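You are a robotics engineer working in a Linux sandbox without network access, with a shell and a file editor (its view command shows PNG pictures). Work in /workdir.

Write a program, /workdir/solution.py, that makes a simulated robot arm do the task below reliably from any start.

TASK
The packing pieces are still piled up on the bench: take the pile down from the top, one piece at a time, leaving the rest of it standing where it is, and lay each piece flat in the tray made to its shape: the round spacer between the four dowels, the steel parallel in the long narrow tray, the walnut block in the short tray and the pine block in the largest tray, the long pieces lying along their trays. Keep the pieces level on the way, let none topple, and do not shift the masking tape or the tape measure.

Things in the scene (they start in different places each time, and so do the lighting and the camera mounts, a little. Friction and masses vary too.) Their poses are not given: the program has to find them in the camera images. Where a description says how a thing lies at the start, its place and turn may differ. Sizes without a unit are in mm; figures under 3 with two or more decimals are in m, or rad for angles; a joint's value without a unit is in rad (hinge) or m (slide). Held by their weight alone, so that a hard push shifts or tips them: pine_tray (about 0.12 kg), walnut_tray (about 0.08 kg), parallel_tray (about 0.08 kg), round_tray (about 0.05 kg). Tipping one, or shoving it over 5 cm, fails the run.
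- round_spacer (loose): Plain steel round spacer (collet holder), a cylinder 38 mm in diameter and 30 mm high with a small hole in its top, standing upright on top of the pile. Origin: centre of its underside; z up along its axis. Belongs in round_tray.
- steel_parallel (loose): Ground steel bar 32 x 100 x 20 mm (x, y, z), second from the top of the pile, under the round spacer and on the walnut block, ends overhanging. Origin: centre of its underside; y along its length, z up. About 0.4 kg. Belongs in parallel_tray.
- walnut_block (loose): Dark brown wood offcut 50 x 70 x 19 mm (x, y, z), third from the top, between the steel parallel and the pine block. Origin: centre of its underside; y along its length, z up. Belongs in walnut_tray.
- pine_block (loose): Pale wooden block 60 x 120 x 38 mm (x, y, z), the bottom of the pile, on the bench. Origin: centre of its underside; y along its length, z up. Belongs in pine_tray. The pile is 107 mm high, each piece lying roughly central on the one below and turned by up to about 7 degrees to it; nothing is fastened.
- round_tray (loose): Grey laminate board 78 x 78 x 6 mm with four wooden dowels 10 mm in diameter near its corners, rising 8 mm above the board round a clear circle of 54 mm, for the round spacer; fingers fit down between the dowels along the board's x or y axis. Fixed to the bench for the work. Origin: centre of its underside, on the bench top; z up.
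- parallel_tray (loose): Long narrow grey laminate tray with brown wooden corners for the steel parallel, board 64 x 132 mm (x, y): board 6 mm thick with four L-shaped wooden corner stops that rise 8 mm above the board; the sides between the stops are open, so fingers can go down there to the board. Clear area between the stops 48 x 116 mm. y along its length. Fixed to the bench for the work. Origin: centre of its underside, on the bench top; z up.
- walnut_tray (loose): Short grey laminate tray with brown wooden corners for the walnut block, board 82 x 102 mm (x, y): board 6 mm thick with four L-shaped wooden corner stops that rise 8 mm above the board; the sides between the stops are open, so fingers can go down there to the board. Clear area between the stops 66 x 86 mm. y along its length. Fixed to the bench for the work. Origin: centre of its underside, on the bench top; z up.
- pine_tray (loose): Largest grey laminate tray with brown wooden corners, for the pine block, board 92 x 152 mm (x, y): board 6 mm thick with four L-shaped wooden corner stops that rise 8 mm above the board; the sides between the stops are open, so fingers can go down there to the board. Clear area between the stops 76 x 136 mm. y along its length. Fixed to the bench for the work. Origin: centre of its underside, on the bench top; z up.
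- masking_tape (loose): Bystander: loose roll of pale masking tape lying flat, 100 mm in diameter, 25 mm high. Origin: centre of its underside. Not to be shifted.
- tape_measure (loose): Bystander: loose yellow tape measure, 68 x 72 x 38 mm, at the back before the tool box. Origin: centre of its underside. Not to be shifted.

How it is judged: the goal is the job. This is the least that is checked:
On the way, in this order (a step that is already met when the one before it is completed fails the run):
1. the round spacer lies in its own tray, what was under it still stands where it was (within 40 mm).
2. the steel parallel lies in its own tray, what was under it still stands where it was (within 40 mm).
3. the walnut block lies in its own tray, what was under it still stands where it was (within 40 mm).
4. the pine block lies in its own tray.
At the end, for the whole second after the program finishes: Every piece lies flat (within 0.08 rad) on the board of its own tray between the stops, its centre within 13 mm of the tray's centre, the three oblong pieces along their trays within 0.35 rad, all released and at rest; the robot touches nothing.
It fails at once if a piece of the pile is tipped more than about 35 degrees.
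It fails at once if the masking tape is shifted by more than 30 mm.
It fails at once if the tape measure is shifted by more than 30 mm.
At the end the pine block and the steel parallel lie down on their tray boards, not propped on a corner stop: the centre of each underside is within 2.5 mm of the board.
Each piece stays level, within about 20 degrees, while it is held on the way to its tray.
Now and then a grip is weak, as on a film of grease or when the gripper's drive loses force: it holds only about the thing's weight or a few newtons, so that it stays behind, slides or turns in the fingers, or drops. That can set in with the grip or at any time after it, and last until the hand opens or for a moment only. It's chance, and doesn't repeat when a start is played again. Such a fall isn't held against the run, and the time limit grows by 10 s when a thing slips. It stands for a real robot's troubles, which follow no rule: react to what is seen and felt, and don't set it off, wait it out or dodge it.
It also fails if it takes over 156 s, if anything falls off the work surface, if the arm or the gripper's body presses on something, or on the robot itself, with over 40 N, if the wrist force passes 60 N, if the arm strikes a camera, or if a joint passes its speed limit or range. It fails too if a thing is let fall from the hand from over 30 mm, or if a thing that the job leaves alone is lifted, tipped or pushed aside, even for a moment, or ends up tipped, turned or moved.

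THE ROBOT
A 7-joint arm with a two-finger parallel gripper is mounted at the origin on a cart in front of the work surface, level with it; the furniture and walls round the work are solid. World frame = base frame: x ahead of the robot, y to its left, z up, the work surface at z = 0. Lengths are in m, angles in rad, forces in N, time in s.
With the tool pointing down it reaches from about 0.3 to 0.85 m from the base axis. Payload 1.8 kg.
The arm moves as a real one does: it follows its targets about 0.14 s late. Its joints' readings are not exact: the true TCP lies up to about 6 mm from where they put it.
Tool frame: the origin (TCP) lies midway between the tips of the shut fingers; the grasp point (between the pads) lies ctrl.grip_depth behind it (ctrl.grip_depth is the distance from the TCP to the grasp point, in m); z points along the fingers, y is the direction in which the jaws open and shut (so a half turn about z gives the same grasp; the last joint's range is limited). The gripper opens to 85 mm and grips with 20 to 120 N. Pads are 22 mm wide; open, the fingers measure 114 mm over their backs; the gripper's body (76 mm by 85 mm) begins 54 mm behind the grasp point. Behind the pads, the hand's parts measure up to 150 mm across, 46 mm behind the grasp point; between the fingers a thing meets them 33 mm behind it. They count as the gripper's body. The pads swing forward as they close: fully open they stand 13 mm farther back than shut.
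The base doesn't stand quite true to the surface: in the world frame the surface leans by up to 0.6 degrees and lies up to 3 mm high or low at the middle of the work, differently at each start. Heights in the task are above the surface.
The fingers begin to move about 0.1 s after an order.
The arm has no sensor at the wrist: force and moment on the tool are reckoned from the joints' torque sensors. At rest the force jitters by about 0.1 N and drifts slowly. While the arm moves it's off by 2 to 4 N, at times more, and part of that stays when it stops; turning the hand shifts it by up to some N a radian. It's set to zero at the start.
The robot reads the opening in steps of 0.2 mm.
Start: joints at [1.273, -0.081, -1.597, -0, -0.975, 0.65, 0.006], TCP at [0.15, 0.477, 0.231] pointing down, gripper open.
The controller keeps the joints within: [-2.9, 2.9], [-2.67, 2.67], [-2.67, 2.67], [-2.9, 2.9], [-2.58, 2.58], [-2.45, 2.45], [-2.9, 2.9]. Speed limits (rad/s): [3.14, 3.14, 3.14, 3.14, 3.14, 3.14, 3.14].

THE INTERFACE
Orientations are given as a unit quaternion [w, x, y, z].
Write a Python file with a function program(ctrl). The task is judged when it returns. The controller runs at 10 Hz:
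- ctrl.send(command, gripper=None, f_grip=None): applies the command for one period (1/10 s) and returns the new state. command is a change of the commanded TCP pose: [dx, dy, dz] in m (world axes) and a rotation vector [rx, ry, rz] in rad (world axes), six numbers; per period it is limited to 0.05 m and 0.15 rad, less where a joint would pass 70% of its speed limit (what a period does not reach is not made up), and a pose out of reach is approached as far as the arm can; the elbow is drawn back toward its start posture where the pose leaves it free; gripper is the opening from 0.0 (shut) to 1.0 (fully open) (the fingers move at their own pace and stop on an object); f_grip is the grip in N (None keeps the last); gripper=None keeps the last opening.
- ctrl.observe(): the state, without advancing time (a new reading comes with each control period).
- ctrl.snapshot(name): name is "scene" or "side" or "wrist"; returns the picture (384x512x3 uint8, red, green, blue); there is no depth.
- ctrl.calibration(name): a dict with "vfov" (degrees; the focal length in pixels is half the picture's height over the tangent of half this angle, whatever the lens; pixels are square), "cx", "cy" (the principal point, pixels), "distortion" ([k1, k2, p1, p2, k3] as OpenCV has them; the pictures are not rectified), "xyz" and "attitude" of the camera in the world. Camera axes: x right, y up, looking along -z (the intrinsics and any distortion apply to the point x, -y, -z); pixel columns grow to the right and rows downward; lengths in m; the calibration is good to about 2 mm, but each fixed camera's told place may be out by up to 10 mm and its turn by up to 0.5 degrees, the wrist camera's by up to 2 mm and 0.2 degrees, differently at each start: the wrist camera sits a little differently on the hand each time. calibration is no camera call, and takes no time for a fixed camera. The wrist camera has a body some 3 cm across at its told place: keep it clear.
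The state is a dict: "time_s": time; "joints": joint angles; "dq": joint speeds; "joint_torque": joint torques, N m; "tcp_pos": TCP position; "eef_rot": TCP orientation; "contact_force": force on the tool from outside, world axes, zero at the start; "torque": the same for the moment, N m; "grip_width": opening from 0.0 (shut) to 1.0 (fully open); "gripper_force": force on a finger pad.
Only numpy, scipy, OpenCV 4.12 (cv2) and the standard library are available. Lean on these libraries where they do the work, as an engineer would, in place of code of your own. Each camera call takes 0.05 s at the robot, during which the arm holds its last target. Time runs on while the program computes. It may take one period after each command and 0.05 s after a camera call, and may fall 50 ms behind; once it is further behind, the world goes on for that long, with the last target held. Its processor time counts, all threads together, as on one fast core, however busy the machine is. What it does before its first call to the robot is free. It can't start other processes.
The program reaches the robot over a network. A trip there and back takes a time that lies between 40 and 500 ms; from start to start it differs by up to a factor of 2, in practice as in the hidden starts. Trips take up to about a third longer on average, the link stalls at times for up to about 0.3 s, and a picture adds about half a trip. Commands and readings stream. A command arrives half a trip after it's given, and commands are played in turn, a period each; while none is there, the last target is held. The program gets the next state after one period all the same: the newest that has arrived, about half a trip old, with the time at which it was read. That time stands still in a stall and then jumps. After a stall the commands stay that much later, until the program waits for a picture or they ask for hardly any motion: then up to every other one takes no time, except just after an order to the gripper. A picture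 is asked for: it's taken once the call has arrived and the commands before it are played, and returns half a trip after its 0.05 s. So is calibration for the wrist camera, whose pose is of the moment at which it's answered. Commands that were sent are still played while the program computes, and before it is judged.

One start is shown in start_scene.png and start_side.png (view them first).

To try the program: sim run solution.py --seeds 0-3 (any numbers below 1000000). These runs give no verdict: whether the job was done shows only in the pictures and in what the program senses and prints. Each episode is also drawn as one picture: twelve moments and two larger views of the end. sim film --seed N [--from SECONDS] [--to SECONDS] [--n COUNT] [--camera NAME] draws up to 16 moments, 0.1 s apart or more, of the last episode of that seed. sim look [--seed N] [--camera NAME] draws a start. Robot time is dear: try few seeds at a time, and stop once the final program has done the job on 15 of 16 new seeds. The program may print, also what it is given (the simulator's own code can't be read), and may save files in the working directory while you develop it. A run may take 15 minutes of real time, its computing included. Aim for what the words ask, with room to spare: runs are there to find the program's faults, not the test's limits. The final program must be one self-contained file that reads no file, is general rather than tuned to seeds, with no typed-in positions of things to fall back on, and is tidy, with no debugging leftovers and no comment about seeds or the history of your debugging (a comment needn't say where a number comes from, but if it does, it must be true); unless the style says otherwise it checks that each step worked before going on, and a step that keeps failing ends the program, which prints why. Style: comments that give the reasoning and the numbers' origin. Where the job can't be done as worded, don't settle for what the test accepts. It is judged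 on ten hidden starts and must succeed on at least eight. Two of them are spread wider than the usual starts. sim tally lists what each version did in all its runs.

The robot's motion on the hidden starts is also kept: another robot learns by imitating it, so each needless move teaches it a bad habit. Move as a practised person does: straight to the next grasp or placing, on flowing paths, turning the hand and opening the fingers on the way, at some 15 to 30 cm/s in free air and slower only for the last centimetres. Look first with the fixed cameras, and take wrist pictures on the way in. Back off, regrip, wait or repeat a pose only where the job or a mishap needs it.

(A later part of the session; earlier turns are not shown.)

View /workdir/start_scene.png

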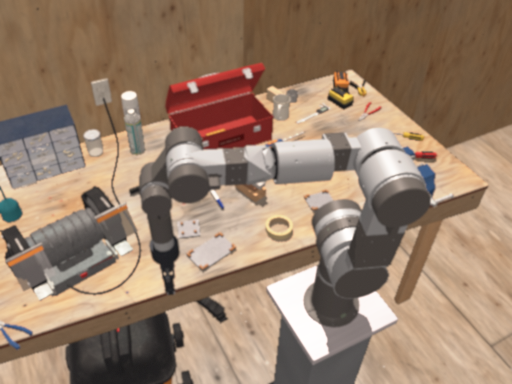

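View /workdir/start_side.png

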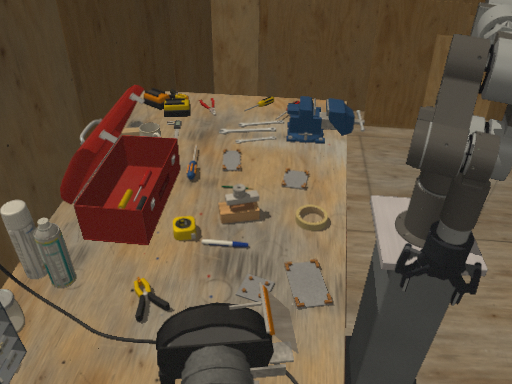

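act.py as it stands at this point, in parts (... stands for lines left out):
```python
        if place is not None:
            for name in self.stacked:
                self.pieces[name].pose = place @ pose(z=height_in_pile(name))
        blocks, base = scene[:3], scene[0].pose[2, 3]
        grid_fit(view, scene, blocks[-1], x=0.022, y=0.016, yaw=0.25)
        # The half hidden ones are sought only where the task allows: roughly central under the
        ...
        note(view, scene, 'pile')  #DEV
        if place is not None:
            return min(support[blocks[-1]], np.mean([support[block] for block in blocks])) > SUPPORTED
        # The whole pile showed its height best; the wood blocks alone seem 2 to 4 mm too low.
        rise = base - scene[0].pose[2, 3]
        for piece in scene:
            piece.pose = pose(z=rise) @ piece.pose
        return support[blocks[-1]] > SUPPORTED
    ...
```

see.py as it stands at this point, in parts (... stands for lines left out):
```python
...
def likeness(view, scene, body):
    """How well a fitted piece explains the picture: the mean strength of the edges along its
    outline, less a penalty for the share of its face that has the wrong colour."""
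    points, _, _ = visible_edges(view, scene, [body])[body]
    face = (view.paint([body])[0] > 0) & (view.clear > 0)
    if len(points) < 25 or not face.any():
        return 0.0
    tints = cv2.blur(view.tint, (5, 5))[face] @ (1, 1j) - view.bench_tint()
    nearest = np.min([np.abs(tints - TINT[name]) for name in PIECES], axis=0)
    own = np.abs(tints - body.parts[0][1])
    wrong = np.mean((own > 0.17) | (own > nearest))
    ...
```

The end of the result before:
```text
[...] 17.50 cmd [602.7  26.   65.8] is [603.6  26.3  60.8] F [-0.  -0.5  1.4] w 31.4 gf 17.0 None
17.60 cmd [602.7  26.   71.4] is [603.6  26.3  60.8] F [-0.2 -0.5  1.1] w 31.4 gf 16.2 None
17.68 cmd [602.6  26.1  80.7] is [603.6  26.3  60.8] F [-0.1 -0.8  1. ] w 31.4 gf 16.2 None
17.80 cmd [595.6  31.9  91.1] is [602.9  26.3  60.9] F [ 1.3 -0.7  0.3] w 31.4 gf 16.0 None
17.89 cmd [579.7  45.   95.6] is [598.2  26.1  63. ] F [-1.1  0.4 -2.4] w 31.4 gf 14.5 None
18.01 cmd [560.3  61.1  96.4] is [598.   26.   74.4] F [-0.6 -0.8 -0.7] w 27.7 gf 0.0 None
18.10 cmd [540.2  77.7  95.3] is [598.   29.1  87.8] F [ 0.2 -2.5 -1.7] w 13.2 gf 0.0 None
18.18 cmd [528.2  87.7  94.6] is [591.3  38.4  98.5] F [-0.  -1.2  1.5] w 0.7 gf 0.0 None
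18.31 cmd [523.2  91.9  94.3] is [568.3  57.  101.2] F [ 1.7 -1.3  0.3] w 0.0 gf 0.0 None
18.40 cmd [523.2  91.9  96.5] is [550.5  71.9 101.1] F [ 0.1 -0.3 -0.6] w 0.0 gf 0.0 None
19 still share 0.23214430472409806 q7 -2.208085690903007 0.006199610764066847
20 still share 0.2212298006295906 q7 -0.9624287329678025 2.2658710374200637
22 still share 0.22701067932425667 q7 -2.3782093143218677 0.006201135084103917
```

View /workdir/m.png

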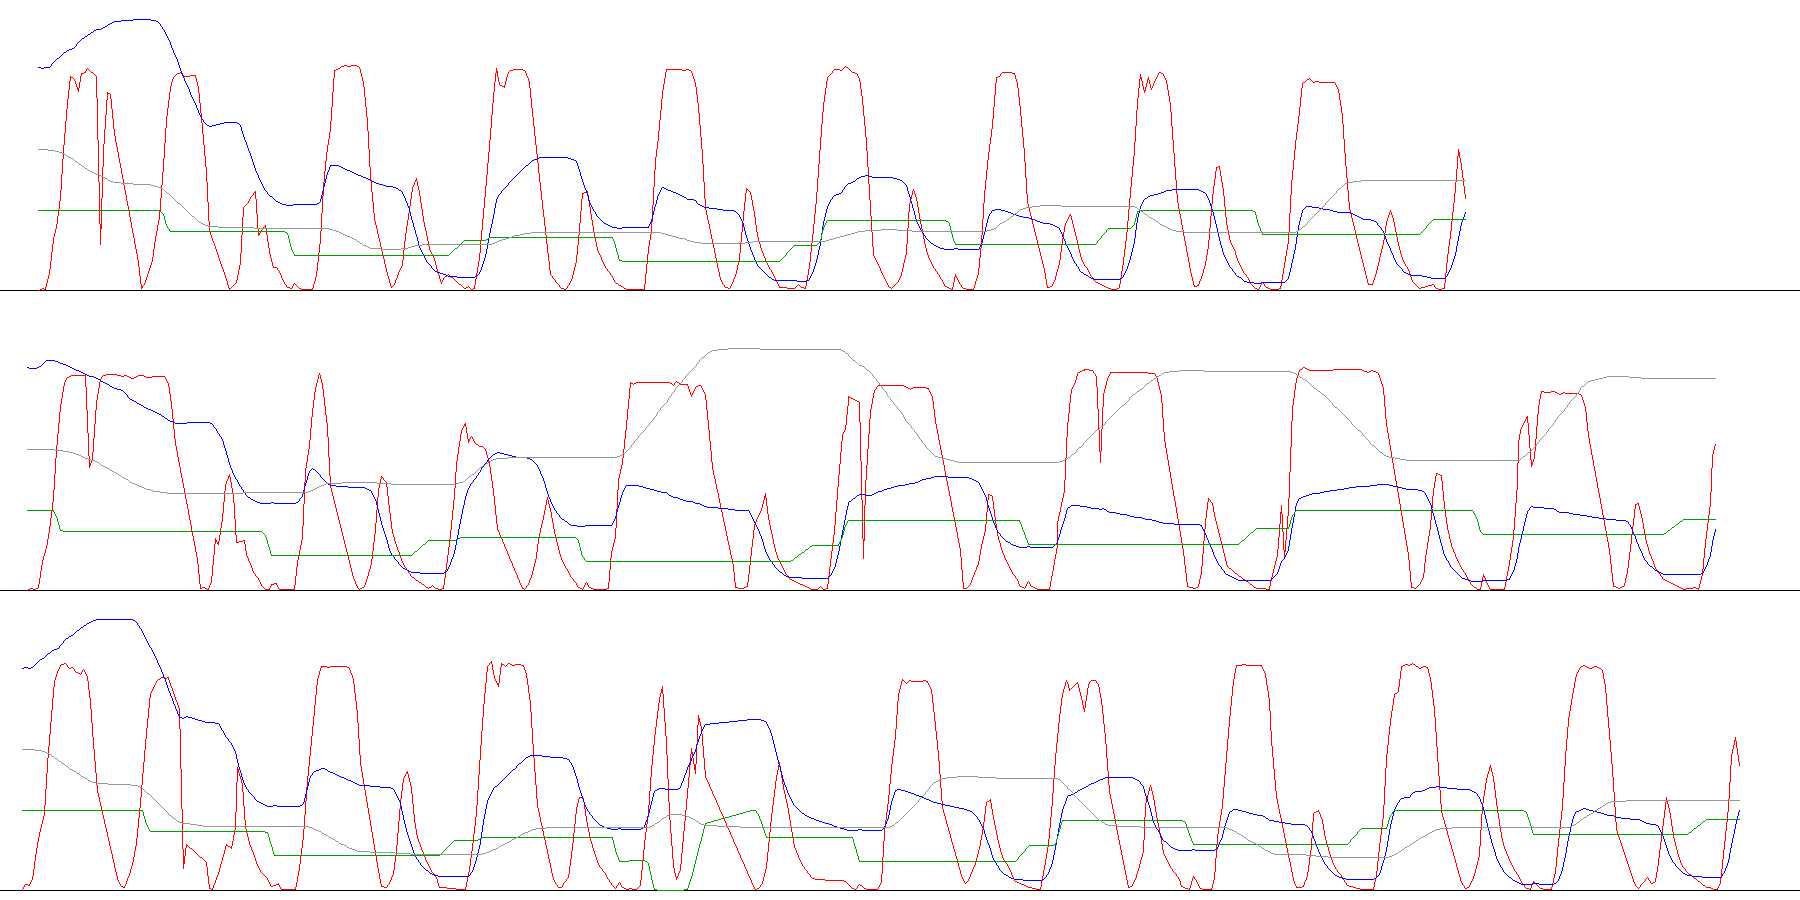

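```bash
cd /workdir; python3 - <<'E'
def rep(a,b):
    global s
    assert s.count(a)==1,a
    s=s.replace(a,b)
s=open('act.py').read()
rep("""        # The whole pile showed its height best; the wood blocks alone seem 2 to 4 mm too low.
        rise = base - scene[0].pose[2, 3]
""","""        # Checked against pieces in the hand, the first picture of the pile gives a height up to
        # 3 mm too high and the later ones about as much too low, so the two are averaged.
        rise = (self.things[PILE].pose[2, 3] - scene[0].pose[2, 3]) / 2
""")
rep("blocks, base = scene[:3], scene[0].pose[2, 3]","blocks = scene[:3]")
open('act.py','w').write(s)
s=open('see.py').read()
rep("""    points, _, _ = visible_edges(view, scene, [body])[body]
    face = (view.paint([body])[0] > 0) & (view.clear > 0)
    if len(points) < 25 or not face.any():
        return 0.0
""","""    face = (view.paint([body])[0] > 0) & (view.clear > 0)
    whole = cv2.contourArea(cv2.convexHull(np.float32(view.project(apply(body.pose, body.parts[0][0])))))
    if face.sum() <= 0.8 * whole:  # a corner of almost anything would match
        return 0.0
""")
open('see.py','w').write(s)
E
cat see.py act.py | grep -v '#DEV' > solution.py; awk 'length>120{print FILENAME":"FNR": "length}' solution.py; wc -l solution.py; cat solution.py | sed -n 1,420p
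```

```bash
cd /workdir; sleep 1; sed -n '420,$p' solution.py | head -c 29500
```

```text
solution.py:214: 123
solution.py:696: 122
solution.py:795: 127
solution.py:1013: 124
1068 solution.py
"""Take the pile of packing pieces down from the top and lay each piece in its tray.

The side camera gives the rough layout. One wrist picture above each grasp and each tray gives
the exact place relative to the hand, so the errors of the joint readings and of the fixed
camera drop out. Things are found by fitting their stated shapes to the picture's tint,
the log ratios red / green and green / blue, which shadows and shading leave almost unchanged.

Poses are 4 x 4 matrices. A thing's frame has its origin in the middle of its underside, x along
its length and z up. The hand frame is the tool frame turned over, so that its z is up too.
"""
from dataclasses import dataclass, field

import cv2
import numpy as np
from scipy import fft
from scipy.ndimage import gaussian_filter1d
from scipy.spatial.transform import Rotation

cv2.setNumThreads(1)  # all threads' processor time counts, so more of them gain nothing

# ---------------------------------------------------------------------------- shapes

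# Length, width and height from the task, in the order in which the pile is taken down.
PIECES = {"round spacer": (0.038, 0.038, 0.030), "steel parallel": (0.100, 0.032, 0.020),
          "walnut block": (0.070, 0.050, 0.019), "pine block": (0.120, 0.060, 0.038)}
SPACER = "round spacer"
# Board length and width from the task; then how far a corner stop reaches along the long and
# the short side, measured in wrist pictures.
TRAYS = {"round spacer": (0.078, 0.078, 0, 0), "steel parallel": (0.132, 0.064, 0.023, 0.014),
         "walnut block": (0.102, 0.082, 0.024, 0.015), "pine block": (0.152, 0.092, 0.028, 0.020)}
BOARD, STOP = 0.006, 0.008  # board thickness; height and thickness of a stop (task)
# Tints relative to the bench, log(red / green) + log(green / blue) j: medians over wrist pictures.
TINT = {"board": -0.10 - 0.13j, "stop": 0.27 + 0.29j, "round spacer": -0.08 - 0.11j,
        "steel parallel": -0.08 - 0.11j, "walnut block": 0.22 + 0.16j, "pine block": 0.10 + 0.20j}
FLIP = np.diag([1.0, -1.0, -1.0, 1.0])  # half a turn about x


def pose(x=0.0, y=0.0, z=0.0, yaw=0.0):
    return small_move([x, y, z, 0, 0, yaw])


def small_move(six):
    """The pose made of a shift and a rotation vector."""
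    m = np.eye(4)
    m[:3, :3], m[:3, 3] = cv2.Rodrigues(np.array(six[3:], float))[0], six[:3]
    return m


def as_six(m):
    return np.r_[m[:3, 3], Rotation.from_matrix(m[:3, :3]).as_rotvec()]


def from_quaternion(xyz, wxyz):
    return small_move([*xyz, *Rotation.from_quat(np.roll(wxyz, -1)).as_rotvec()])


def apply(m, points):
    return points @ m[:3, :3].T + m[:3, 3]


def yaw_of(m):
    return np.arctan2(m[1, 0], m[0, 0])


def wrap(angle, period=2 * np.pi):
    return (angle + period / 2) % period - period / 2


def box(xs, ys, zs):
    return np.array([(x, y, z) for x in xs for y in ys for z in zs])


def cylinder(x, y, radius, zs, sides):
    angles = np.linspace(0, 2 * np.pi, sides, endpoint=False)
    return np.array([(x + radius * np.cos(a), y + radius * np.sin(a), z) for a in angles for z in zs])


@dataclass(eq=False)
class Body:
    """Convex parts (corner points, tint), listed from the bottom up, and where they are."""
    parts: list
    pose: np.ndarray = field(default_factory=pose)
    symmetry: float = np.pi  # the turn after which it looks the same; 0 for a round thing

    @property
    def xy(self):
        return self.pose[:2, 3]


def make_piece(name):
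    length, width, height = PIECES[name]
    if name == SPACER:
        return Body([(cylinder(0, 0, width / 2, (0, height), 24), TINT[name])], symmetry=0)
    return Body([(box((-length / 2, length / 2), (-width / 2, width / 2), (0, height)), TINT[name])])


def make_tray(name):
    length, width, along, across = TRAYS[name]
    x, y, zs = length / 2, width / 2, (BOARD, BOARD + STOP)
    if name == SPACER:
        d = (0.027 + 0.005) / np.sqrt(2)  # 10 mm dowels round a clear circle of 54 mm
        corner = [cylinder(d, d, 0.005, zs, 10)]
    else:
        corner = [box((x - along, x), (y - STOP, y), zs), box((x - STOP, x), (y - across, y), zs)]
    stops = [(part * (sx, sy, 1), TINT["stop"]) for sx in (-1, 1) for sy in (-1, 1) for part in corner]
    return Body([(box((-x, x), (-y, y), (0, BOARD)), TINT["board"])] + stops,
                symmetry=np.pi / 2 if name == SPACER else np.pi)


def height_in_pile(name):
    names = list(PIECES)
    return sum(PIECES[below][2] for below in names[names.index(name) + 1:])


def make_pile():
    """The whole pile as one body, squarely stacked: near enough for a first search."""
    return Body([(points + (0, 0, height_in_pile(name)), tint)
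                 for name in reversed(PIECES) for points, tint in make_piece(name).parts])


def tip_retreat(width):
    """How far the fingertips stand behind the TCP. They swing on a link; its length and offset
    are chosen to give the task's 13 mm at full opening."""
    return 0.0572 - np.sqrt(0.0575 ** 2 - (width / 2 - 0.0055) ** 2)


def hand_outline(width):
    """Boxes, in the hand frame, that generously cover what the wrist camera sees of the hand."""
    tip, y = tip_retreat(width), width / 2
    boxes = [box((-0.02, 0.02), (-0.1, 0.1), (0.08, 0.11))]
    for s in (-1, 1):
        boxes += [box((-0.013, 0.013), (s * (y - 0.002), s * (y + 0.018)), (tip - 0.002, tip + 0.04)),
                  box((-0.016, 0.016), (s * (y - 0.008), s * (y + 0.04)), (tip + 0.04, tip + 0.08))]
    return boxes


# ---------------------------------------------------------------------------- pictures

def warmth(tint):
    return (tint.real + tint.imag) / 2


def fill_hull(canvas, pixels, value):
    hull = cv2.convexHull(np.round(pixels * 16).astype(np.int32))
    cv2.fillConvexPoly(canvas, hull, value, shift=4)


def sample(image, pixels):
    pixels = pixels.astype(np.float32)
    return cv2.remap(image, pixels[..., 0], pixels[..., 1], cv2.INTER_LINEAR, borderMode=cv2.BORDER_REPLICATE)


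class View:
    """A rectified picture, as tint and log brightness, with the pose it was taken from."""

    def __init__(self, picture, calibration, camera_pose, hidden=()):
        rows, columns = picture.shape[:2]
        self.focal = rows / 2 / np.tan(np.radians(calibration["vfov"]) / 2)
        self.centre = np.array([calibration["cx"], calibration["cy"]])
        self.lens = np.array([[self.focal, 0, self.centre[0]], [0, self.focal, self.centre[1]], [0, 0, 1]])
        picture = cv2.undistort(picture, self.lens, np.asarray(calibration["distortion"], float))
        self.eye = camera_pose[:3, 3]
        self.from_world = np.linalg.inv(camera_pose @ FLIP)
        # The blur and the offset of 3 grey levels keep the noise in deep shadow from blowing up.
        logs = cv2.log(cv2.GaussianBlur(picture.astype(np.float32), (0, 0), 0.6) + 3)
        red, green = logs[..., 0] - logs[..., 1], logs[..., 1] - logs[..., 2]
        self.yellowness = green - red
        # On brightly lit wood the red clips. Unclipped, wood has red at about half of green or more.
        self.tint = np.dstack([np.maximum(red, 0.5 * green), green])
        self.warmth = (self.tint[..., 0] + green) / 2
        self.brightness = np.ascontiguousarray(logs[..., 1])
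        self.clear = np.zeros((rows, columns), np.uint8)
        self.clear[3:-3, 3:-3] = 1
        for points in hidden:
            fill_hull(self.clear, self.project(points), 0)

    def project(self, points):
        q = apply(self.from_world, points)
        return self.centre + self.focal * q[..., :2] / np.maximum(q[..., 2:], 0.01)

    def tint_at(self, pixels):
        return sample(self.tint, pixels).view(np.complex64)[..., 0]

    def bench_tint(self):
        """Most of a wrist picture is bench."""
        return complex(*np.median(self.tint[::6, ::6][self.clear[::6, ::6] > 0], axis=0))

    def shows(self, xy, margin):
        """Whether some of the bench within margin of this place may be in the picture."""
        ring = cylinder(*xy, margin, (0,), 8)
        pixels = self.project(ring)
        return bool(np.all(pixels.max(0) > 0) and np.all(pixels.min(0) < self.clear.shape[::-1]))

    def paint(self, bodies):
        """Number each pixel by the part seen there, 0 for the bench. The cameras look down, so
        painting the bodies from the bottom up puts the right one in front."""
        labels, tints = np.zeros(self.clear.shape, np.uint8), [0.0]
        for body in bodies:
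            for points, tint in body.parts:
                fill_hull(labels, self.project(apply(body.pose, points)), len(tints))
                tints.append(tint)
        return labels, np.array(tints)

    def uncovered(self, bodies):
        """1 where the picture shows neither the hand nor these bodies, else 0."""
        return np.float32(self.clear * (self.paint(bodies)[0] == 0))

    def from_above(self, low, high, step, z, covered=()):
        """The warmth on the plane at height z, relative to the bench; 0 where it isn't seen."""
        size = np.ceil((high - low) / step).astype(int) + 1
        # Sampled twice as finely and averaged down, so that small parts aren't skipped over.
        grid = np.array([[step / 2, 0, low[0] - step / 4], [0, step / 2, low[1] - step / 4], [0, 0, z], [0, 0, 1]])
        warp = self.lens @ self.from_world[:3] @ grid
        flat, seen = (cv2.resize(cv2.warpPerspective(image, warp, 2 * size, flags=cv2.WARP_INVERSE_MAP | cv2.INTER_LINEAR),
                                 size, interpolation=cv2.INTER_AREA)
                      for image in (self.warmth, self.uncovered(covered)))
        seen = seen > 0.9
        flat -= np.median(flat[seen]) if seen.any() else 0
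        # Anything far redder or bluer than the things sought (tool box, vice) is left out too.
        foreign = cv2.dilate(np.uint8(seen & ((flat < -0.33) | (flat > 0.5))), np.ones((3, 3))) > 0
        return np.where(seen & ~foreign, np.clip(flat, -0.22, 0.35), 0).astype(np.float32)


def search(view, body, low, high, yaws, step, z=0.0, covered=()):
    """Slide the body's expected look over the view from above, with its origin between the
    corners low and high. Returns the best distinct matches as (correlation, pose)."""
    low, high = np.asarray(low), np.asarray(high)
    middle = np.r_[(low + high) / 2, z]
    top = max(points[:, 2].max() for points, _ in body.parts)
    plane = z + min(top, 0.04) / 2
    eye = view.eye - middle

    def flatten(points, yaw):  # where the points appear on the plane, in steps from the origin
        p = apply(pose(yaw=yaw), points)
        return (eye[:2] + (p - eye)[:, :2] * (eye[2] + z - plane) / (eye[2] - p[:, 2:])) / step

    outlines = [[flatten(points, yaw) for points, _ in body.parts] for yaw in yaws]
    rim = round(0.012 / step)  # a strip of bench round the body belongs to its look
    corners = np.vstack([part for parts in outlines for part in parts])
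    first, last = np.floor(corners.min(0)) - rim - 1, np.ceil(corners.max(0)) + rim + 1
    size = (last - first + 1).astype(int)[::-1]
    flat = view.from_above(low + first * step, high + last * step, step, plane, covered)
    shape = [fft.next_fast_len(n, real=True) for n in flat.shape]
    values, squares = fft.rfft2([flat, flat * flat], shape)
    rows, columns = flat.shape - size + 1
    scores = []
    for parts in outlines:
        # Drawn three times finer and averaged down, as the stops are only a few steps wide.
        fine, mask = np.zeros(size * 3, np.float32), np.zeros(size, np.uint8)
        for outline, (_, tint) in zip(parts, body.parts):
            fill_hull(fine, (outline - first) * 3 + 1, warmth(tint))
            fill_hull(mask, outline - first, 1)
        mask = cv2.dilate(mask, np.ones((3, 3)), iterations=rim).astype(np.float32)
        look = cv2.GaussianBlur(cv2.resize(fine, size[::-1], interpolation=cv2.INTER_AREA), (0, 0), 0.6)
        count = mask.sum()
        look = (look - look.sum() / count) * mask
        of_look, of_mask = fft.rfft2([look, mask], shape).conj()
        product, total, energy = (fft.irfft2(spectrum, shape)[:rows, :columns] for spectrum
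                                  in (values * of_look, values * of_mask, squares * of_mask))
        # The floor on the variance keeps faint wood grain of the right shape from matching.
        power = (look * look).sum()
        scores.append(product / np.sqrt(power * np.maximum(energy - total ** 2 / count, 0.5 * power)))
    best, which = np.max(scores, 0), np.argmax(scores, 0)
    peaks = np.argwhere(best == cv2.dilate(best, np.ones((3, 3)), iterations=3 * rim))
    peaks = sorted(peaks, key=lambda p: -best[tuple(p)])[:4]
    return [(best[r, c], pose(low[0] + c * step, low[1] + r * step, z, yaws[which[r, c]])) for r, c in peaks]


def all_yaws(body):
    return np.arange(0, body.symmetry or 0.1, np.radians(10))


def trace(view, body, corners):
    """Points every 3 pixels round the outline of some corners, and their outward normals."""
    pixels = view.project(apply(body.pose, corners))
    hull = cv2.convexHull(pixels.astype(np.float32), returnPoints=False)[:, 0]
    after = np.roll(hull, -1)
    sides = pixels[after] - pixels[hull]
    lengths = np.linalg.norm(sides, axis=1) + 1e-9
    reach = np.r_[0, np.cumsum(lengths)]
    along = np.linspace(0, reach[-1], int(np.clip(reach[-1] / 3, 4, 300)), endpoint=False) + 0.5
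    side = np.minimum(np.searchsorted(reach, along) - 1, len(hull) - 1)
    share = ((along - reach[side]) / lengths[side])[:, None]
    points = corners[hull[side]] * (1 - share) + corners[after[side]] * share
    return points, (sides[:, ::-1] * (1, -1) / lengths[:, None])[side]


def visible_edges(view, scene, bodies):
    """For each body, points on its visible edges (body frame), their outward normals in the
    picture, and the step in tint to expect from outside to inside."""
    labels, tints = view.paint(scene)
    labels[view.clear == 0] = 255

    def either_side(body, points, normals):
        spots = view.project(apply(body.pose, points))
        probes = np.round(spots[:, None] + normals[:, None] * np.array([[-2], [2]])).astype(int)
        return labels[probes[..., 1].clip(0, labels.shape[0] - 1), probes[..., 0].clip(0, labels.shape[1] - 1)].T

    edges, label = {}, 0
    for body in scene:
        found, is_piece = [], len(body.parts) == 1
        for corners, tint in body.parts:
            label += 1
            if body not in bodies:
                continue
            points, normals = trace(view, body, corners)
            inside, outside = either_side(body, points, normals)
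            keep = (inside == label) & (outside < label)
            contrast = tint - tints[np.where(keep, outside, 0)]
            keep &= (contrast != 0) | is_piece  # no edge where a stop's two arms join
            found.append((points[keep], normals[keep], contrast[keep]))
            if is_piece:  # left out, the edge between top and side would pass for the outline
                points, normals = trace(view, body, corners[corners[:, 2] > 0])
                keep = np.all(either_side(body, points, normals) == label, axis=0)
                found.append((points[keep], normals[keep], np.zeros(keep.sum())))
        if found:
            edges[body] = [np.concatenate(column) for column in zip(*found)]
    return edges


def edge_strength(view, spots, normals, contrast, half):
    """How much the picture looks like the expected edge at the spots, about 1 for a clear one.
    Brightness counts little, because shadows have edges too. Only between like tints, as of steel
    and a board or the bench's grey stains, must it do most of the work."""
    inner, outer = spots - half * normals, spots + half * normals
    step = view.tint_at(inner) - view.tint_at(outer)
    bright = np.abs(sample(view.brightness, inner) - sample(view.brightness, outer))
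    along = (step * np.complex64(np.exp(-1j * np.angle(contrast)))).real
    tinted = along / (np.abs(along) + 0.1) + 0.5 * bright / (bright + 0.3)
    either = bright + 1.5 * np.abs(step)
    return np.where(np.abs(contrast) > 0.15, tinted, either / (either + 0.25))


def steps(span, step):
    return np.arange(-round(span / step), round(span / step) + 1) * step


def outline_scores(view, scene, body, shifts, turns, half):
    """How well the body's outline lies on edges after each turn (rows) and shift (columns) in its
    own frame. The turns must be small, as the visible outline is worked out only once."""
    points, normals, contrast = visible_edges(view, scene, [body])[body]
    if len(points) < 10:
        return np.zeros((len(turns), len(shifts)))
    thin = slice(None, None, len(points) // 60 + 1)
    points, normals, contrast = points[thin], normals[thin], contrast[thin]
    scores = []
    for turn in turns:
        spots = view.project(apply(body.pose, apply(small_move([0, 0, 0, *turn]), points) + shifts[:, None]))
        scores.append(edge_strength(view, spots, normals, contrast, half).mean(1))
    return np.array(scores)


def grid_fit(view, scene, body, x=0.0, y=0.0, z=0.0, pitch=0.0, yaw=0.0):
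    """Move the body to the best pose within these spans, in steps that fine_fit can bridge."""
    shifts = box(steps(x, 0.002), steps(y, 0.002), steps(z, 0.003))
    turns = box([0], steps(pitch, 0.08), steps(yaw if body.symmetry else 0, 0.05))
    scores = outline_scores(view, scene, body, shifts, turns, 2.5)
    if scores.any():
        turn, shift = np.unravel_index(np.argmax(scores), scores.shape)
        body.pose = body.pose @ small_move([*shifts[shift], *turns[turn]])


def rim_fit(view, spacer, x, y, step=0.001, covered=()):
    """Move the spacer, within these spans, to where the circles on its top lie best on edges and
    all within them is grey. On the steel bar its outline hardly shows in tint, so even faint
    steps in brightness count here. Returns the score."""
    diameter, _, height = PIECES[SPACER]
    shifts, ring = box(steps(x, step), steps(y, step), [0]), cylinder(0, 0, 1, (height,), 36)

    def circle(radius):
        return view.project(apply(spacer.pose, shifts[:, None] + ring * (radius, radius, 1)))

    face = circle(diameter / 2 - 0.002)
    warm = warmth(view.tint_at(face) - view.bench_tint())
    scores = -1.5 * np.mean((warm > 0.03) | (warm < -0.3) | (sample(view.uncovered(covered), face) < 0.5), axis=1)
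    for radius, weight in ((diameter / 2, 1.0), (0.0055, 0.4)):  # the hole is 11 mm in the pictures
        inner, outer = circle(radius - 0.0008), circle(radius + 0.0008)
        edge = (np.abs(sample(view.brightness, inner) - sample(view.brightness, outer))
                + np.abs(view.tint_at(inner) - view.tint_at(outer)))
        scores += weight * np.mean(edge / (edge + 0.1), axis=1)
    spacer.pose = spacer.pose @ pose(*shifts[scores.argmax()])
    return scores.max()


def fine_fit(view, scene, freedom, common_height=1e-5):
    """Pull the outlines onto the nearest edges by robust Gauss-Newton steps. freedom gives each
    body's six prior deviations, common_height that of a height shared by all of them. Returns for
    each body the share of its visible outline that lies on an edge."""
    bodies = list(freedom)
    start = [body.pose for body in bodies]
    prior = 1 / np.r_[np.ravel([freedom[body] for body in bodies]), common_height].clip(1e-5) ** 2
    state, support = np.zeros(len(prior)), {}
    for reach in (6, 4, 3, 2.5, 2):  # pixels
        offsets = np.arange(-reach, reach + 0.1, 0.5)
        normal_matrix, gradient = np.diag(prior), -prior * state
        edges = visible_edges(view, scene, bodies)
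        for i, body in enumerate(bodies):
            points, normals, contrast = edges[body]
            support[body] = 0.0
            if len(points) < 10:
                continue
            to_camera = view.from_world @ body.pose
            q = apply(to_camera, points)
            spots = view.project(apply(body.pose, points))[:, None] + offsets[:, None] * normals[:, None]
            strength = edge_strength(view, spots, normals[:, None], contrast[:, None], 1.0)
            peak = strength.max(1)
            crest = np.exp((strength - peak[:, None]) / 0.04)
            miss = crest @ offsets / crest.sum(1)
            support[body] = np.mean((peak > 0.3) & (np.abs(miss) < 1.3))
            # Neighbouring points share their errors, so eight of them count as one measurement.
            weight = (peak - 0.15).clip(0, 0.5) / (1 + (3 * miss / reach) ** 2) / 8 / 0.5 ** 2
            slope = np.c_[normals, -(normals * q[:, :2]).sum(1) / q[:, 2]] * view.focal / q[:, 2:]
            slope = slope @ to_camera[:3, :3]
            jacobian = np.zeros((len(points), len(state)))
            jacobian[:, 6 * i:6 * i + 6] = np.c_[slope, np.cross(points, slope)]
            jacobian[:, -1] = slope[:, 2]
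            normal_matrix += (jacobian.T * weight) @ jacobian
            gradient += (jacobian.T * weight) @ miss
        state += np.linalg.solve(normal_matrix, gradient)
        for i, body in enumerate(bodies):
```

```text
        for i, body in enumerate(bodies):
            body.pose = pose(z=state[-1]) @ start[i] @ small_move(state[6 * i:6 * i + 6])
    return support


def hunt(view, body, centre, span):
    """Try a stray piece at every yaw and place within span of centre. Returns the likeliest poses."""
    shifts, matches = box(steps(0.04, 0.004), steps(0.04, 0.004), [0]), []
    for tile in box(steps(span - 0.035, 0.07), steps(span - 0.035, 0.07), [0]):
        for yaw in all_yaws(body):
            body.pose = pose(*(centre + tile), yaw)
            scores = outline_scores(view, [body], body, shifts, [(0, 0, 0)], 3.0)[0]
            matches.append((scores.max(), body.pose @ pose(*shifts[scores.argmax()])))
    best = []
    for score, place in sorted(matches, key=lambda match: -match[0]):
        if score > 0 and len(best) < 5 and all(np.linalg.norm(place[:, 3] - other[:, 3]) > 0.008 for other in best):
            best.append(place)
    return best


def likeness(view, scene, body):
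    """How well a fitted piece explains the picture: the mean strength of the edges along its
    outline, less a penalty for the share of its face that has the wrong colour."""
    face = (view.paint([body])[0] > 0) & (view.clear > 0)
    whole = cv2.contourArea(cv2.convexHull(np.float32(view.project(apply(body.pose, body.parts[0][0])))))
    if face.sum() <= 0.8 * whole:  # a corner of almost anything would match
        return 0.0
    tints = cv2.blur(view.tint, (5, 5))[face] @ (1, 1j) - view.bench_tint()
    nearest = np.min([np.abs(tints - TINT[name]) for name in PIECES], axis=0)
    own = np.abs(tints - body.parts[0][1])
    wrong = np.mean((own > 0.17) | (own > nearest))
    return outline_scores(view, scene, body, np.zeros((1, 3)), [(0, 0, 0)], 1.5)[0, 0] - 0.5 * wrong


# ---------------------------------------------------------------------------- the arm

PERIOD, FULL_OPENING = 0.1, 0.085  # task
SPEED, ACCELERATION = 0.28, 0.7  # in free air; the task asks for 0.15 to 0.3 m/s
METRES_PER_RADIAN = 0.24  # a turn counts as this much path: 0.12 rad a period at most, of 0.15 allowed
INNER_RADIUS = 0.33  # the arm reaches no nearer to its base than about 0.3 m
WRIST_TURN = 2.4  # how far the last joint is planned to turn; the rest of its 2.9 rad is for corrections
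START = pose(0.15, 0.477, 0.231, 1.273 - 0.006)  # task; the yaw is the first joint less the last
# The part of the bench that is searched, and that is free of the tool box and the machines.
BENCH_LOW, BENCH_HIGH = np.array([0.26, -0.44]), np.array([0.78, 0.44])
GRIP_FORCE = 40.0  # ten times the weight of the steel bar, the heaviest piece


class Failure(Exception):
    """A step that cannot be made to work."""


def coordinates(hand):
    """Place, tilt and yaw of a hand pose. The last joint's angle is about the bearing from the
    base less the yaw, so the yaw is counted from the bearing and never turns through its limit."""
    bearing = np.arctan2(hand[1, 3], hand[0, 3])
    yaw = bearing + wrap(yaw_of(hand) - bearing)
    tilt = as_six(pose(yaw=-yaw) @ hand)[3:]
    return np.r_[hand[:3, 3], METRES_PER_RADIAN * np.r_[tilt, yaw]]


def from_coordinates(c):
    turn = c[3:] / METRES_PER_RADIAN
    return pose(*c[:3], turn[3]) @ small_move([0, 0, 0, *turn[:3]])


def raised(hand, z):
    """The same pose, but no lower than z."""
    return pose(z=max(0.0, z - hand[2, 3])) @ hand


def trajectory(poses, landing, creep):
    """One hand pose a period along the given ones, with rounded corners and a smooth speed.
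    A landing slows down over the last centimetres and goes its last creep metres at 12 mm/s."""
    corners = [coordinates(p) for p in poses]
    a, b = corners[-2:]
    line = b[:2] - a[:2]
    share = -(a[:2] @ line) / (line @ line + 1e-9)
    nearest = a + share * (b - a)
    if 0.15 < share < 0.85 and np.hypot(*nearest[:2]) < INNER_RADIUS:  # bend round the base
        nearest[:2] *= (INNER_RADIUS + 0.01) / np.hypot(*nearest[:2])
        corners.insert(-1, nearest)
    path, t = [corners[0]], np.linspace(0, 1, 12)[:, None]
    for before, corner, after in zip(corners, corners[1:], corners[2:]):
        enter, leave = (corner + (end - corner) * min(0.5, 0.08 / (np.linalg.norm(end - corner) + 1e-9))
                        for end in (before, after))
        path.extend((1 - t) ** 2 * enter + 2 * t * (1 - t) * corner + t ** 2 * leave)
    path = np.array(path + [corners[-1]])
    distance = np.r_[0, np.cumsum(np.linalg.norm(np.diff(path, axis=0), axis=1))]
    s = np.linspace(0, distance[-1], 300)
    middle = (s[1:] + s[:-1]) / 2
    left = s[-1] - middle
    speed = np.minimum(SPEED, np.sqrt(2 * ACCELERATION * np.minimum(middle, left)) + 1e-6)
    # The joints break loose one after another, so a sudden start would jerk the hand sideways.
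    speed = np.minimum(speed, 0.015 + 5.0 * middle)
    if landing:
        speed = np.minimum(speed, 0.012 + 3.0 * (left - creep).clip(0))
    times = np.r_[0, np.cumsum(np.diff(s) / speed)]
    # Smoothing the progress takes the jerk out of the start and the stop.
    progress = np.interp(np.arange(0, times[-1] + 2 * PERIOD, PERIOD), times, s)
    progress = gaussian_filter1d(progress, 0.7, mode="nearest", radius=1)[1:]
    progress[-1] = s[-1]
    return [from_coordinates(c) for c in np.transpose([np.interp(progress, distance, axis) for axis in path.T])]


class Arm:
    """Moves the hand through absolute poses and takes the wrist pictures."""

    def __init__(self, ctrl):
        self.ctrl = ctrl
        # The wrist camera's told pose follows the joint readings, so asking once is enough.
        self.calibration = ctrl.calibration("wrist")
        self.state = ctrl.observe()
        camera = from_quaternion(self.calibration["xyz"], self.calibration["attitude"])
        self.mount = np.linalg.inv(self.hand) @ camera
        # Commands are relative to the commanded pose. The first readings sag up to 9 mm below it.
        self.target = START

    @property
    def hand(self):
        return from_quaternion(self.state["tcp_pos"], self.state["eef_rot"]) @ FLIP

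    @property
    def width(self):
        return self.state["grip_width"] * FULL_OPENING

    def step(self, target=None, opening=None):
        target = self.target if target is None else target
        command = np.r_[target[:3, 3] - self.target[:3, 3], as_six(target @ np.linalg.inv(self.target))[3:]]
        gripper = None if opening is None else min(1.0, opening / FULL_OPENING)
        self.state = self.ctrl.send(command, gripper=gripper, f_grip=GRIP_FORCE)
        self.target = target

    def move(self, *poses, opening=None, stop=lambda: False):
        """Go through the poses in free air, setting the opening once the fingers are clear of
        what they have left. If stop() turns true, brake and return False."""
        start = self.target
        for target in trajectory([start, *poses], landing=False, creep=0):
            stride = coordinates(target) - coordinates(self.target)
            if opening is not None and np.linalg.norm(target[:3, 3] - start[:3, 3]) > 0.04:
                self.step(target, opening)
                opening = None
            else:
                self.step(target)
            if stop():
                for share in (0.6, 0.25):
                    self.step(from_coordinates(coordinates(self.target) + share * stride))
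                return False
        if opening is not None:
            self.step(opening=opening)
        return True

    def land(self, *poses, opening=None, creep=0.0, stop=lambda: False):
        """Come down through the poses. Returns False if stop() turns true or the hand is held up
        by 12 N, three times the force's error in motion. The commands run ahead of the arm, so it
        is then called back to the height at which that was felt."""
        free = self.state["contact_force"][2]
        for target in trajectory([self.target, *poses], landing=True, creep=creep):
            self.step(target, opening)
            opening = None
            if stop() or self.state["contact_force"][2] - free > 12:
                self.step(raised(self.target, min(self.hand[2, 3], self.target[2, 3] + 0.03)))
                return False
        return True

    def look(self):
        """A wrist picture. The arm runs 0.14 s late, so it first gets a period to arrive."""
        self.step()
        picture = self.ctrl.snapshot("wrist")
        self.state = self.ctrl.observe()
        hand = self.hand
        if np.linalg.norm(hand[:3, 3] - self.target[:3, 3]) > 0.012:
            self.target = hand  # far more than the usual 1 to 4 mm: a command was cut short
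        hidden = [apply(hand, part) for part in hand_outline(self.width)]
        return View(picture, self.calibration, hand @ self.mount, hidden)

    def best_turn(self, hand, symmetry):
        """Of the poses that grasp alike, the one that takes little turning, keeps the last joint
        near its middle and does not swing the camera out over the machines beside the work."""
        now, bearing = coordinates(self.target)[-1], np.arctan2(hand[1, 3], hand[0, 3])

        def cost(option):
            joint, camera = abs(wrap(yaw_of(option) - bearing)), (option @ self.mount)[:2, 3]
            outside = camera[0] > BENCH_HIGH[0] or not BENCH_LOW[1] < camera[1] < BENCH_HIGH[1]
            turn = abs(coordinates(option)[-1] - now) / METRES_PER_RADIAN
            return turn + 0.3 * joint + 5 * outside + 100 * (joint > WRIST_TURN)

        return min((hand @ pose(yaw=turn) for turn in np.arange(0, 6.28, symmetry)), key=cost)

    def nearest_turn(self, hand, symmetry):
        """Of the poses that grasp alike, the one nearest to the hand's present yaw."""
        return hand @ pose(yaw=symmetry * round(wrap(yaw_of(self.target) - yaw_of(hand)) / symmetry))

    def way_up(self, z):
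        """The way straight up to height z, if the hand is lower."""
        return [raised(self.target, z)] if self.target[2, 3] < z - 0.005 else []


# ---------------------------------------------------------------------------- the job

PILE = "pile"
# Hand poses from which the wrist camera sees a third of the bench each. The first lies on the way
# in and shows the strip that the grinder hides from the side camera.
LOOKOUTS = [pose(0.49, y, 0.27, 1.3) for y in (0.29, 0.0, -0.29)]
# Fingertip height over a piece's underside. Heights are seen to about 3 mm, so this keeps the
# tips off what it lies on, and off the dowels, and leaves at least 11 mm of pad on the piece.
TIP_HEIGHT = {"round spacer": 0.011, "steel parallel": 0.0075, "walnut block": 0.0075, "pine block": 0.014}
PLAY = 0.024  # how much wider than a piece the fingers come down; the pine block leaves no more
RELEASE_PLAY = 0.015  # enough for the few mm that the hand strays sideways as it starts to rise
CLEAR_HEIGHT = 0.06  # clears the 38 mm tape measure and the filled trays
SUPPORTED = 0.55  # right fits have about 0.9 of their outline on edges, wrong ones about 0.2
ATTEMPTS = 5


def tiles(low, high, size):
    counts = np.ceil((high - low) / size).astype(int)
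    span = (high - low) / counts
    return [(low + span * index, low + span * index + span) for index in np.ndindex(*counts)]


def level(m):
    return pose(*m[:3, 3], yaw_of(m))


def flat_freedom(body, height):
    """Prior deviations of a body that lies flat."""
    return 0.01, 0.01, height, 0, 0, 0.1 if body.symmetry else 0


def grasp_pose(name, place):
    return level(place) @ pose(z=TIP_HEIGHT[name] - tip_retreat(PIECES[name][1]))


def heights_at(points, bodies):
    """The top of the bodies over each point, or -1 where there is none."""
    heights = np.full(len(points), -1.0)
    for body in bodies:
        for corners, _ in body.parts:
            corners = apply(body.pose, corners)
            hull = cv2.convexHull(np.float32(corners[:, :2]))
            inside = [cv2.pointPolygonTest(hull, (x, y), False) >= 0 for x, y, _ in points.tolist()]
            heights[inside] = np.maximum(heights[inside], corners[:, 2].max())
    return heights


class Job:
    def __init__(self, ctrl):
        self.ctrl = ctrl
        self.pieces = {name: make_piece(name) for name in PIECES}
        self.things = {**{name: make_tray(name) for name in PIECES}, PILE: make_pile()}
        self.found = set()  # things with a pose
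        self.measured = set()  # those whose pose comes from the wrist camera
        self.side_corrected = False
        self.stacked = list(reversed(PIECES))  # pieces in the pile, from the bottom up
        self.read_layout()
        self.arm = Arm(ctrl)

    # -- finding the pile and the trays

    def candidates(self, view, key, covered=()):
        body = self.things[key]
        # A tall thing looks different from place to place, so the pile is sought tile by tile.
        size, step = (0.3 * view.eye[2] + 0.04, 0.006) if key == PILE else (1.0, 0.004)
        matches = [match for low, high in tiles(BENCH_LOW, BENCH_HIGH, size)
                   if view.shows((low + high) / 2, margin=np.linalg.norm(high - low) / 2)
                   for match in search(view, body, low, high, all_yaws(body), step, covered=covered)]
        return sorted(matches, key=lambda match: -match[0])

    def near(self, place):
        """The found things that a thing at this place would overlap."""
        return {key for key in self.found if np.linalg.norm(self.things[key].xy - place[:2, 3]) < 0.075}

    def read_layout(self):
        """Take the clear matches in the side picture, best first and each place only once. In
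        sample pictures, empty places scored up to 0.56 for a tray and 0.77 for the pile. The scene
        camera would add little, as the arm stands between it and the work."""
        calibration = self.ctrl.calibration("side")
        view = View(self.ctrl.snapshot("side"), calibration, from_quaternion(calibration["xyz"], calibration["attitude"]))
        matches = [(score, key, place) for key in self.things for score, place in self.candidates(view, key)
                   if score > (0.8 if key == PILE else 0.6)]
        for _, key, place in sorted(matches, key=lambda match: -match[0]):
            if key not in self.found and not self.near(place):
                self.things[key].pose = place
                self.found.add(key)

    def confirm(self, key, place):
        """Record a wrist measurement. The side camera's error is much the same all over the
        bench, so the first thing that both have seen also corrects the others."""
        if key in self.found - self.measured and not self.side_corrected:
            shift = place[:3, 3] - self.things[key].pose[:3, 3]
            for other in self.found - self.measured:
                self.things[other].pose = pose(*shift) @ self.things[other].pose
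            self.side_corrected = True
        self.found -= self.near(place) - self.measured
        self.things[key].pose = place
        self.found.add(key)
        self.measured.add(key)

    def forget(self, key):
        self.found.discard(key)
        self.measured.discard(key)

    def fit_pile(self, view, place=None):
        """Fit the stacked pieces, from a rough pose of the pile or else from where they were."""
        scene = [self.pieces[name] for name in self.stacked]
        if place is not None:
            for name in self.stacked:
                self.pieces[name].pose = place @ pose(z=height_in_pile(name))
        blocks = scene[:3]
        grid_fit(view, scene, blocks[-1], x=0.022, y=0.016, yaw=0.25)
        # The half hidden ones are sought only where the task allows: roughly central under the
        # one above and turned by up to 7 degrees. Further off they would take its edges for theirs.
        for lower, upper in reversed(list(zip(blocks, blocks[1:]))):
            lower.pose = pose(*upper.xy, lower.pose[2, 3], yaw_of(upper.pose))
            grid_fit(view, scene, lower, x=0.012, y=0.008, yaw=0.15)
        freedom = {block: flat_freedom(block, 0) for block in blocks}
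        if SPACER in self.stacked:
            spacer = scene[-1]
            spacer.pose = blocks[-1].pose @ pose(z=PIECES[self.stacked[-2]][2])
            rim_fit(view, spacer, x=0.03, y=0.012)
            freedom[spacer] = (0.0005, 0.0005, 0, 0, 0, 0)
        support = fine_fit(view, scene, freedom, common_height=0.005)
        if place is not None:
            return min(support[blocks[-1]], np.mean([support[block] for block in blocks])) > SUPPORTED
        # Checked against pieces in the hand, the first picture of the pile gives a height up to
        # 3 mm too high and the later ones about as much too low, so the two are averaged.
        rise = (self.things[PILE].pose[2, 3] - scene[0].pose[2, 3]) / 2
        for piece in scene:
            piece.pose = pose(z=rise) @ piece.pose
        return support[blocks[-1]] > SUPPORTED

    def scan(self, view, held=()):
        """Search a wrist picture for whatever has not been found yet."""
        for key in [key for key in self.things if key not in self.found]:
            for score, place in self.candidates(view, key, held)[:4]:
                if score < 0.38 or self.near(place) & self.measured:
                    continue
                if key == PILE:
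                    good, place = self.fit_pile(view, place), self.pieces[self.stacked[0]].pose
                else:
                    tray = make_tray(key)
                    tray.pose = place
                    grid_fit(view, [tray, *held], tray, x=0.008, y=0.008, yaw=0.1)
                    support = fine_fit(view, [tray, *held], {tray: flat_freedom(tray, 0.005)})[tray]
                    good, place = support > 0.75, tray.pose
                if good:
                    self.confirm(key, place)
                    break

    def find(self, keys, lookouts=LOOKOUTS, held=None, grasp=None):
        """Look from the lookouts, nearest first. Returns whether these things are all found."""
        for lookout in sorted(lookouts, key=lambda p: np.linalg.norm(p[:2, 3] - self.arm.target[:2, 3])):
            if self.found >= set(keys):
                break
            self.arm.move(*self.arm.way_up(0.14), lookout)
            view = self.arm.look()
            if held:
                held.pose = self.arm.hand @ grasp
            self.scan(view, [held] if held else [])
        return self.found >= set(keys)

    def pile_top(self):
        return sum(PIECES[name][2] for name in self.stacked)

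    def approach_spacer(self):
        """Go above the whole pile and measure it, and make sure that every tray is known."""
        arm, pile, tray = self.arm, self.things[PILE], self.things[SPACER]
        self.find(self.things, LOOKOUTS[:1])
        for _ in range(3):
            if not self.find([PILE]):
                break
            # The spacer is round, so the hand takes it already turned to suit its tray.
            hover = pose(*pile.xy, self.pile_top() + 0.06, yaw_of(tray.pose))
            arm.move(arm.best_turn(hover, tray.symmetry), opening=PIECES[SPACER][1] + PLAY)
            view = arm.look()
            yaws = yaw_of(pile.pose) + steps(0.45, 0.09)
            if any(self.fit_pile(view, place) for _, place in search(view, pile, pile.xy - 0.04, pile.xy + 0.04, yaws, 0.003)):
                self.confirm(PILE, self.pieces[self.stacked[0]].pose)
            else:
                self.forget(PILE)
            self.scan(view)
            if self.found >= set(self.things) and np.linalg.norm(pile.xy - arm.target[:2, 3]) < 0.05:
                self.pieces[SPACER].pose = pose(*self.pieces[SPACER].pose[:3, 3], yaw_of(arm.target))
                return True
            if not self.find(self.things):
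                break
        raise Failure("cannot find the pile and all four trays; found for: " + ", ".join(sorted(self.found)))

    def approach_block(self, name):
        """Go above the top block and measure the pile again. Returns whether it still stands."""
        arm = self.arm
        hover = raised(grasp_pose(name, self.pieces[name].pose), max(self.pile_top() + 0.055, 0.1))
        arm.move(*arm.way_up(0.085), arm.best_turn(hover, np.pi), opening=PIECES[name][1] + PLAY)
        return self.fit_pile(arm.look())

    # -- moving a piece

    def holding(self, name):
        """The pads give about 1 mm; without the piece the fingers shut."""
        return abs(self.arm.width - PIECES[name][1]) < 0.005

    def grip(self, name):
        """Shut the fingers. Returns whether they hold the piece firmly, once they have stopped."""
        arm, still = self.arm, 0
        arm.step(opening=0.0)
        for _ in range(25):
            width, time = arm.width, arm.state["time_s"]
            arm.step()
            if arm.state["time_s"] > time and width - arm.width < 0.0005:
                if self.holding(name) and arm.state["gripper_force"] > GRIP_FORCE / 2:
                    return True
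                still += arm.state["gripper_force"] > 1 or arm.width < PIECES[name][1]
                if still >= 3:
                    break
        return False

    def await_opening(self, opening):
        """See that the fingers have opened as they were told."""
        for _ in range(20):
            if self.arm.width > min(opening, FULL_OPENING) - 0.003:
                return
            self.arm.step()
        raise Failure("the fingers do not open")

    def pick(self, name, hand, play=PLAY, stray=False):
        """Come down round the piece and grip it. Returns its pose in the hand, or None."""
        arm, piece = self.arm, self.pieces[name]
        _, width, height = PIECES[name]
        above = raised(hand, piece.pose[2, 3] + height + 0.02)
        if stray:  # come in over everything, and feel for what the picture may have missed
            above = raised(above, max(CLEAR_HEIGHT, self.pile_top()) + 0.04)
        landed = arm.land(above, hand, opening=width + play, creep=0.012 if stray else 0.0)
        if not landed and arm.target[2, 3] + tip_retreat(width) > piece.pose[2, 3] + height - 0.006:
            return None  # held up too high to get the pads on the piece
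        for _ in range(2):
            if self.grip(name):
                # The jaws centre and square the piece; along them it stays where it was.
                x, _, z = (np.linalg.inv(arm.hand) @ piece.pose)[:3, 3]
                return pose(x, 0, z)
            weak = self.holding(name)
            arm.step(opening=width + play)
            self.await_opening(width + play)
            if not weak:
                break
            print(f"The grip on the {name} is weak; gripping again.")
        return None

    def measure_held(self, view, name, scene, grasp):
        """The piece's pose in the hand, and whether the picture bears it out."""
        piece, hand = self.pieces[name], self.arm.hand
        yaw = 0.01 if piece.symmetry else 0
        piece.pose = hand @ grasp
        grid_fit(view, scene, piece, x=0.006)
        support = fine_fit(view, scene, {piece: (0.004, 0.002, 0.0015, 0, 0.004, yaw)})[piece]
        best = support, piece.pose
        if support < 0.65:  # it may have slid or swung between the pads
            for pitch in steps(0.5, 0.25):
                piece.pose = hand @ small_move([0, 0, 0, 0, pitch, 0]) @ pose(z=-0.005) @ grasp
                grid_fit(view, scene, piece, x=0.02, z=0.009, pitch=0.16)
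                slid = fine_fit(view, scene, {piece: (0.004, 0.002, 0.004, 0, 0.1, yaw)})[piece]
                if slid > max(best[0], support + 0.15):
                    best = slid, piece.pose
        support, piece.pose = best
        return (np.linalg.inv(hand) @ piece.pose, True) if support > SUPPORTED else (grasp, False)

    def carry(self, name, grasp):
        """Take the piece over its tray and measure the tray. Returns the picture, or None if the
        piece is lost on the way; its pose is then where that happened."""
        arm, piece, tray = self.arm, self.pieces[name], self.things[name]

        def lost():
            if self.holding(name):
                piece.pose = arm.hand @ grasp
            return not self.holding(name)

        height = max(CLEAR_HEIGHT, self.pile_top() + 0.015) - grasp[2, 3]
        for _ in range(3):
            # Stopping 8 mm short lets the camera see the near stops past the end of the piece.
            hover = raised(arm.best_turn(level(tray.pose), tray.symmetry) @ pose(x=-0.008), height)
            lift = raised(arm.target, max(arm.target[2, 3] + 0.04, height + 0.01))
            if not arm.move(lift, hover, stop=lost):
                return None
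            view = arm.look()
            if lost():
                return None
            seen = Body(tray.parts, tray.pose)
            grid_fit(view, [seen, piece], seen, x=0.024, y=0.024, yaw=0.15)
            support = fine_fit(view, [seen, piece], {seen: flat_freedom(seen, 0.004)})[seen]
            if support > SUPPORTED:
                self.confirm(name, seen.pose)
                return view
            self.forget(name)
            self.scan(view, [piece])
            if not self.find([name], held=piece, grasp=grasp):
                break
        raise Failure(f"cannot find the tray for the {name}")

    def place(self, name, grasp):
        """Carry the piece to its tray and lay it down. Returns whether it is seen lying there."""
        arm, piece, tray = self.arm, self.pieces[name], self.things[name]
        view = self.carry(name, grasp)
        if view is None:
            return False
        scene = [tray, piece]
        grasp, sure = self.measure_held(view, name, scene, grasp)
        # Aiming half a millimetre high sets it down without pressing: the arm yields 1 mm to 6 N.
        seat = arm.nearest_turn(tray.pose, tray.symmetry) @ pose(z=BOARD)
        hand = pose(z=0.0005) @ seat @ np.linalg.inv(grasp)
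        arm.land(pose(z=0.025) @ hand, hand, creep=0.0 if sure else 0.02, stop=lambda: not self.holding(name))
        piece.pose = seat
        if not self.holding(name):
            return False
        # The picture is taken while the fingers open, so this check costs no extra stop.
        opening = PIECES[name][1] + RELEASE_PLAY
        arm.step(opening=opening)
        view = arm.look()
        self.await_opening(opening)
        grid_fit(view, scene, piece, x=0.008, y=0.006, yaw=0.05)
        support = fine_fit(view, scene, {body: flat_freedom(body, 0.002) for body in scene})
        return support[piece] > SUPPORTED and self.seated(name)

    def seated(self, name):
        """Whether the piece lies on its board, within the stops to the 1.5 mm that can be seen.
        On a stop it would be 4 to 8 mm higher."""
        piece, tray = self.pieces[name], self.things[name]
        relative = np.linalg.inv(tray.pose) @ piece.pose
        outline = apply(relative, piece.parts[0][0])[:, :2]
        if name == SPACER:
            excess = np.linalg.norm(outline, axis=1).max() - 0.027
        else:
            excess = (np.abs(outline) - np.array(TRAYS[name][:2]) / 2 + STOP).max()
        return excess < 0.0015 and abs(relative[2, 3] - BOARD) < 0.0035

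    # -- mishaps

    def others(self, name):
        """Everything known besides this piece, from the bottom up."""
        trays = [self.things[key] for key in PIECES if key in self.found]
        return trays + [self.pieces[key] for key in reversed(PIECES) if key != name]

    def floor(self, name, place):
        """The height of what is known to be under a place."""
        nearest = min(self.measured, key=lambda key: np.linalg.norm(self.things[key].xy - place[:2, 3]))
        return max(self.things[nearest].pose[2, 3], heights_at(place[None, :3, 3], self.others(name))[0])

    def fits_near(self, view, name, centre, span, covered):
        """Scored poses for a stray piece that lies about flat, within span of centre and at about
        its height. In recorded pictures the right pose scored from 0.6, wrong ones mostly under 0.5."""
        piece = self.pieces[name]
        if name == SPACER:
            piece.pose = centre
            rim_fit(view, piece, span, span, step=max(0.001, span / 70), covered=covered)
            piece.pose = raised(piece.pose, min(self.floor(name, piece.pose), centre[2, 3] + BOARD + STOP))
            score = rim_fit(view, piece, 0.006, 0.006, covered=covered)
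            return [(score - 0.15, piece.pose)]  # the offset brings it to the blocks' scale
        fits = []
        for place in [centre] + hunt(view, piece, centre[:3, 3], span):
            piece.pose = place
            scene = sorted(self.others(name) + [piece], key=lambda body: body.pose[2, 3] + 0.02 * (body is piece))
            grid_fit(view, scene, piece, x=0.012, y=0.008, z=0.006, yaw=0.15)
            fine_fit(view, scene, {piece: flat_freedom(piece, 0.008)})
            # A wrong shape can be made to fit by a wrong height, so an odd height counts against it.
            floor = self.floor(name, piece.pose)
            odd = max(0.0, abs(piece.pose[2, 3] - floor) - 0.008)
            fits.append((likeness(view, scene, piece) - 8 * odd, raised(piece.pose, floor - 0.001)))
        return fits

    def spot(self, view, name, around, span):
        """Look for a stray piece on the bench near a place, and on what is left of the pile."""
        pile, stack = self.things[PILE], [self.pieces[key] for key in self.stacked]
        fits = self.fits_near(view, name, pose(*around, pile.pose[2, 3]), span, stack)
        if stack and np.linalg.norm(around - pile.xy) < span + 0.05:
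            fits += self.fits_near(view,
```

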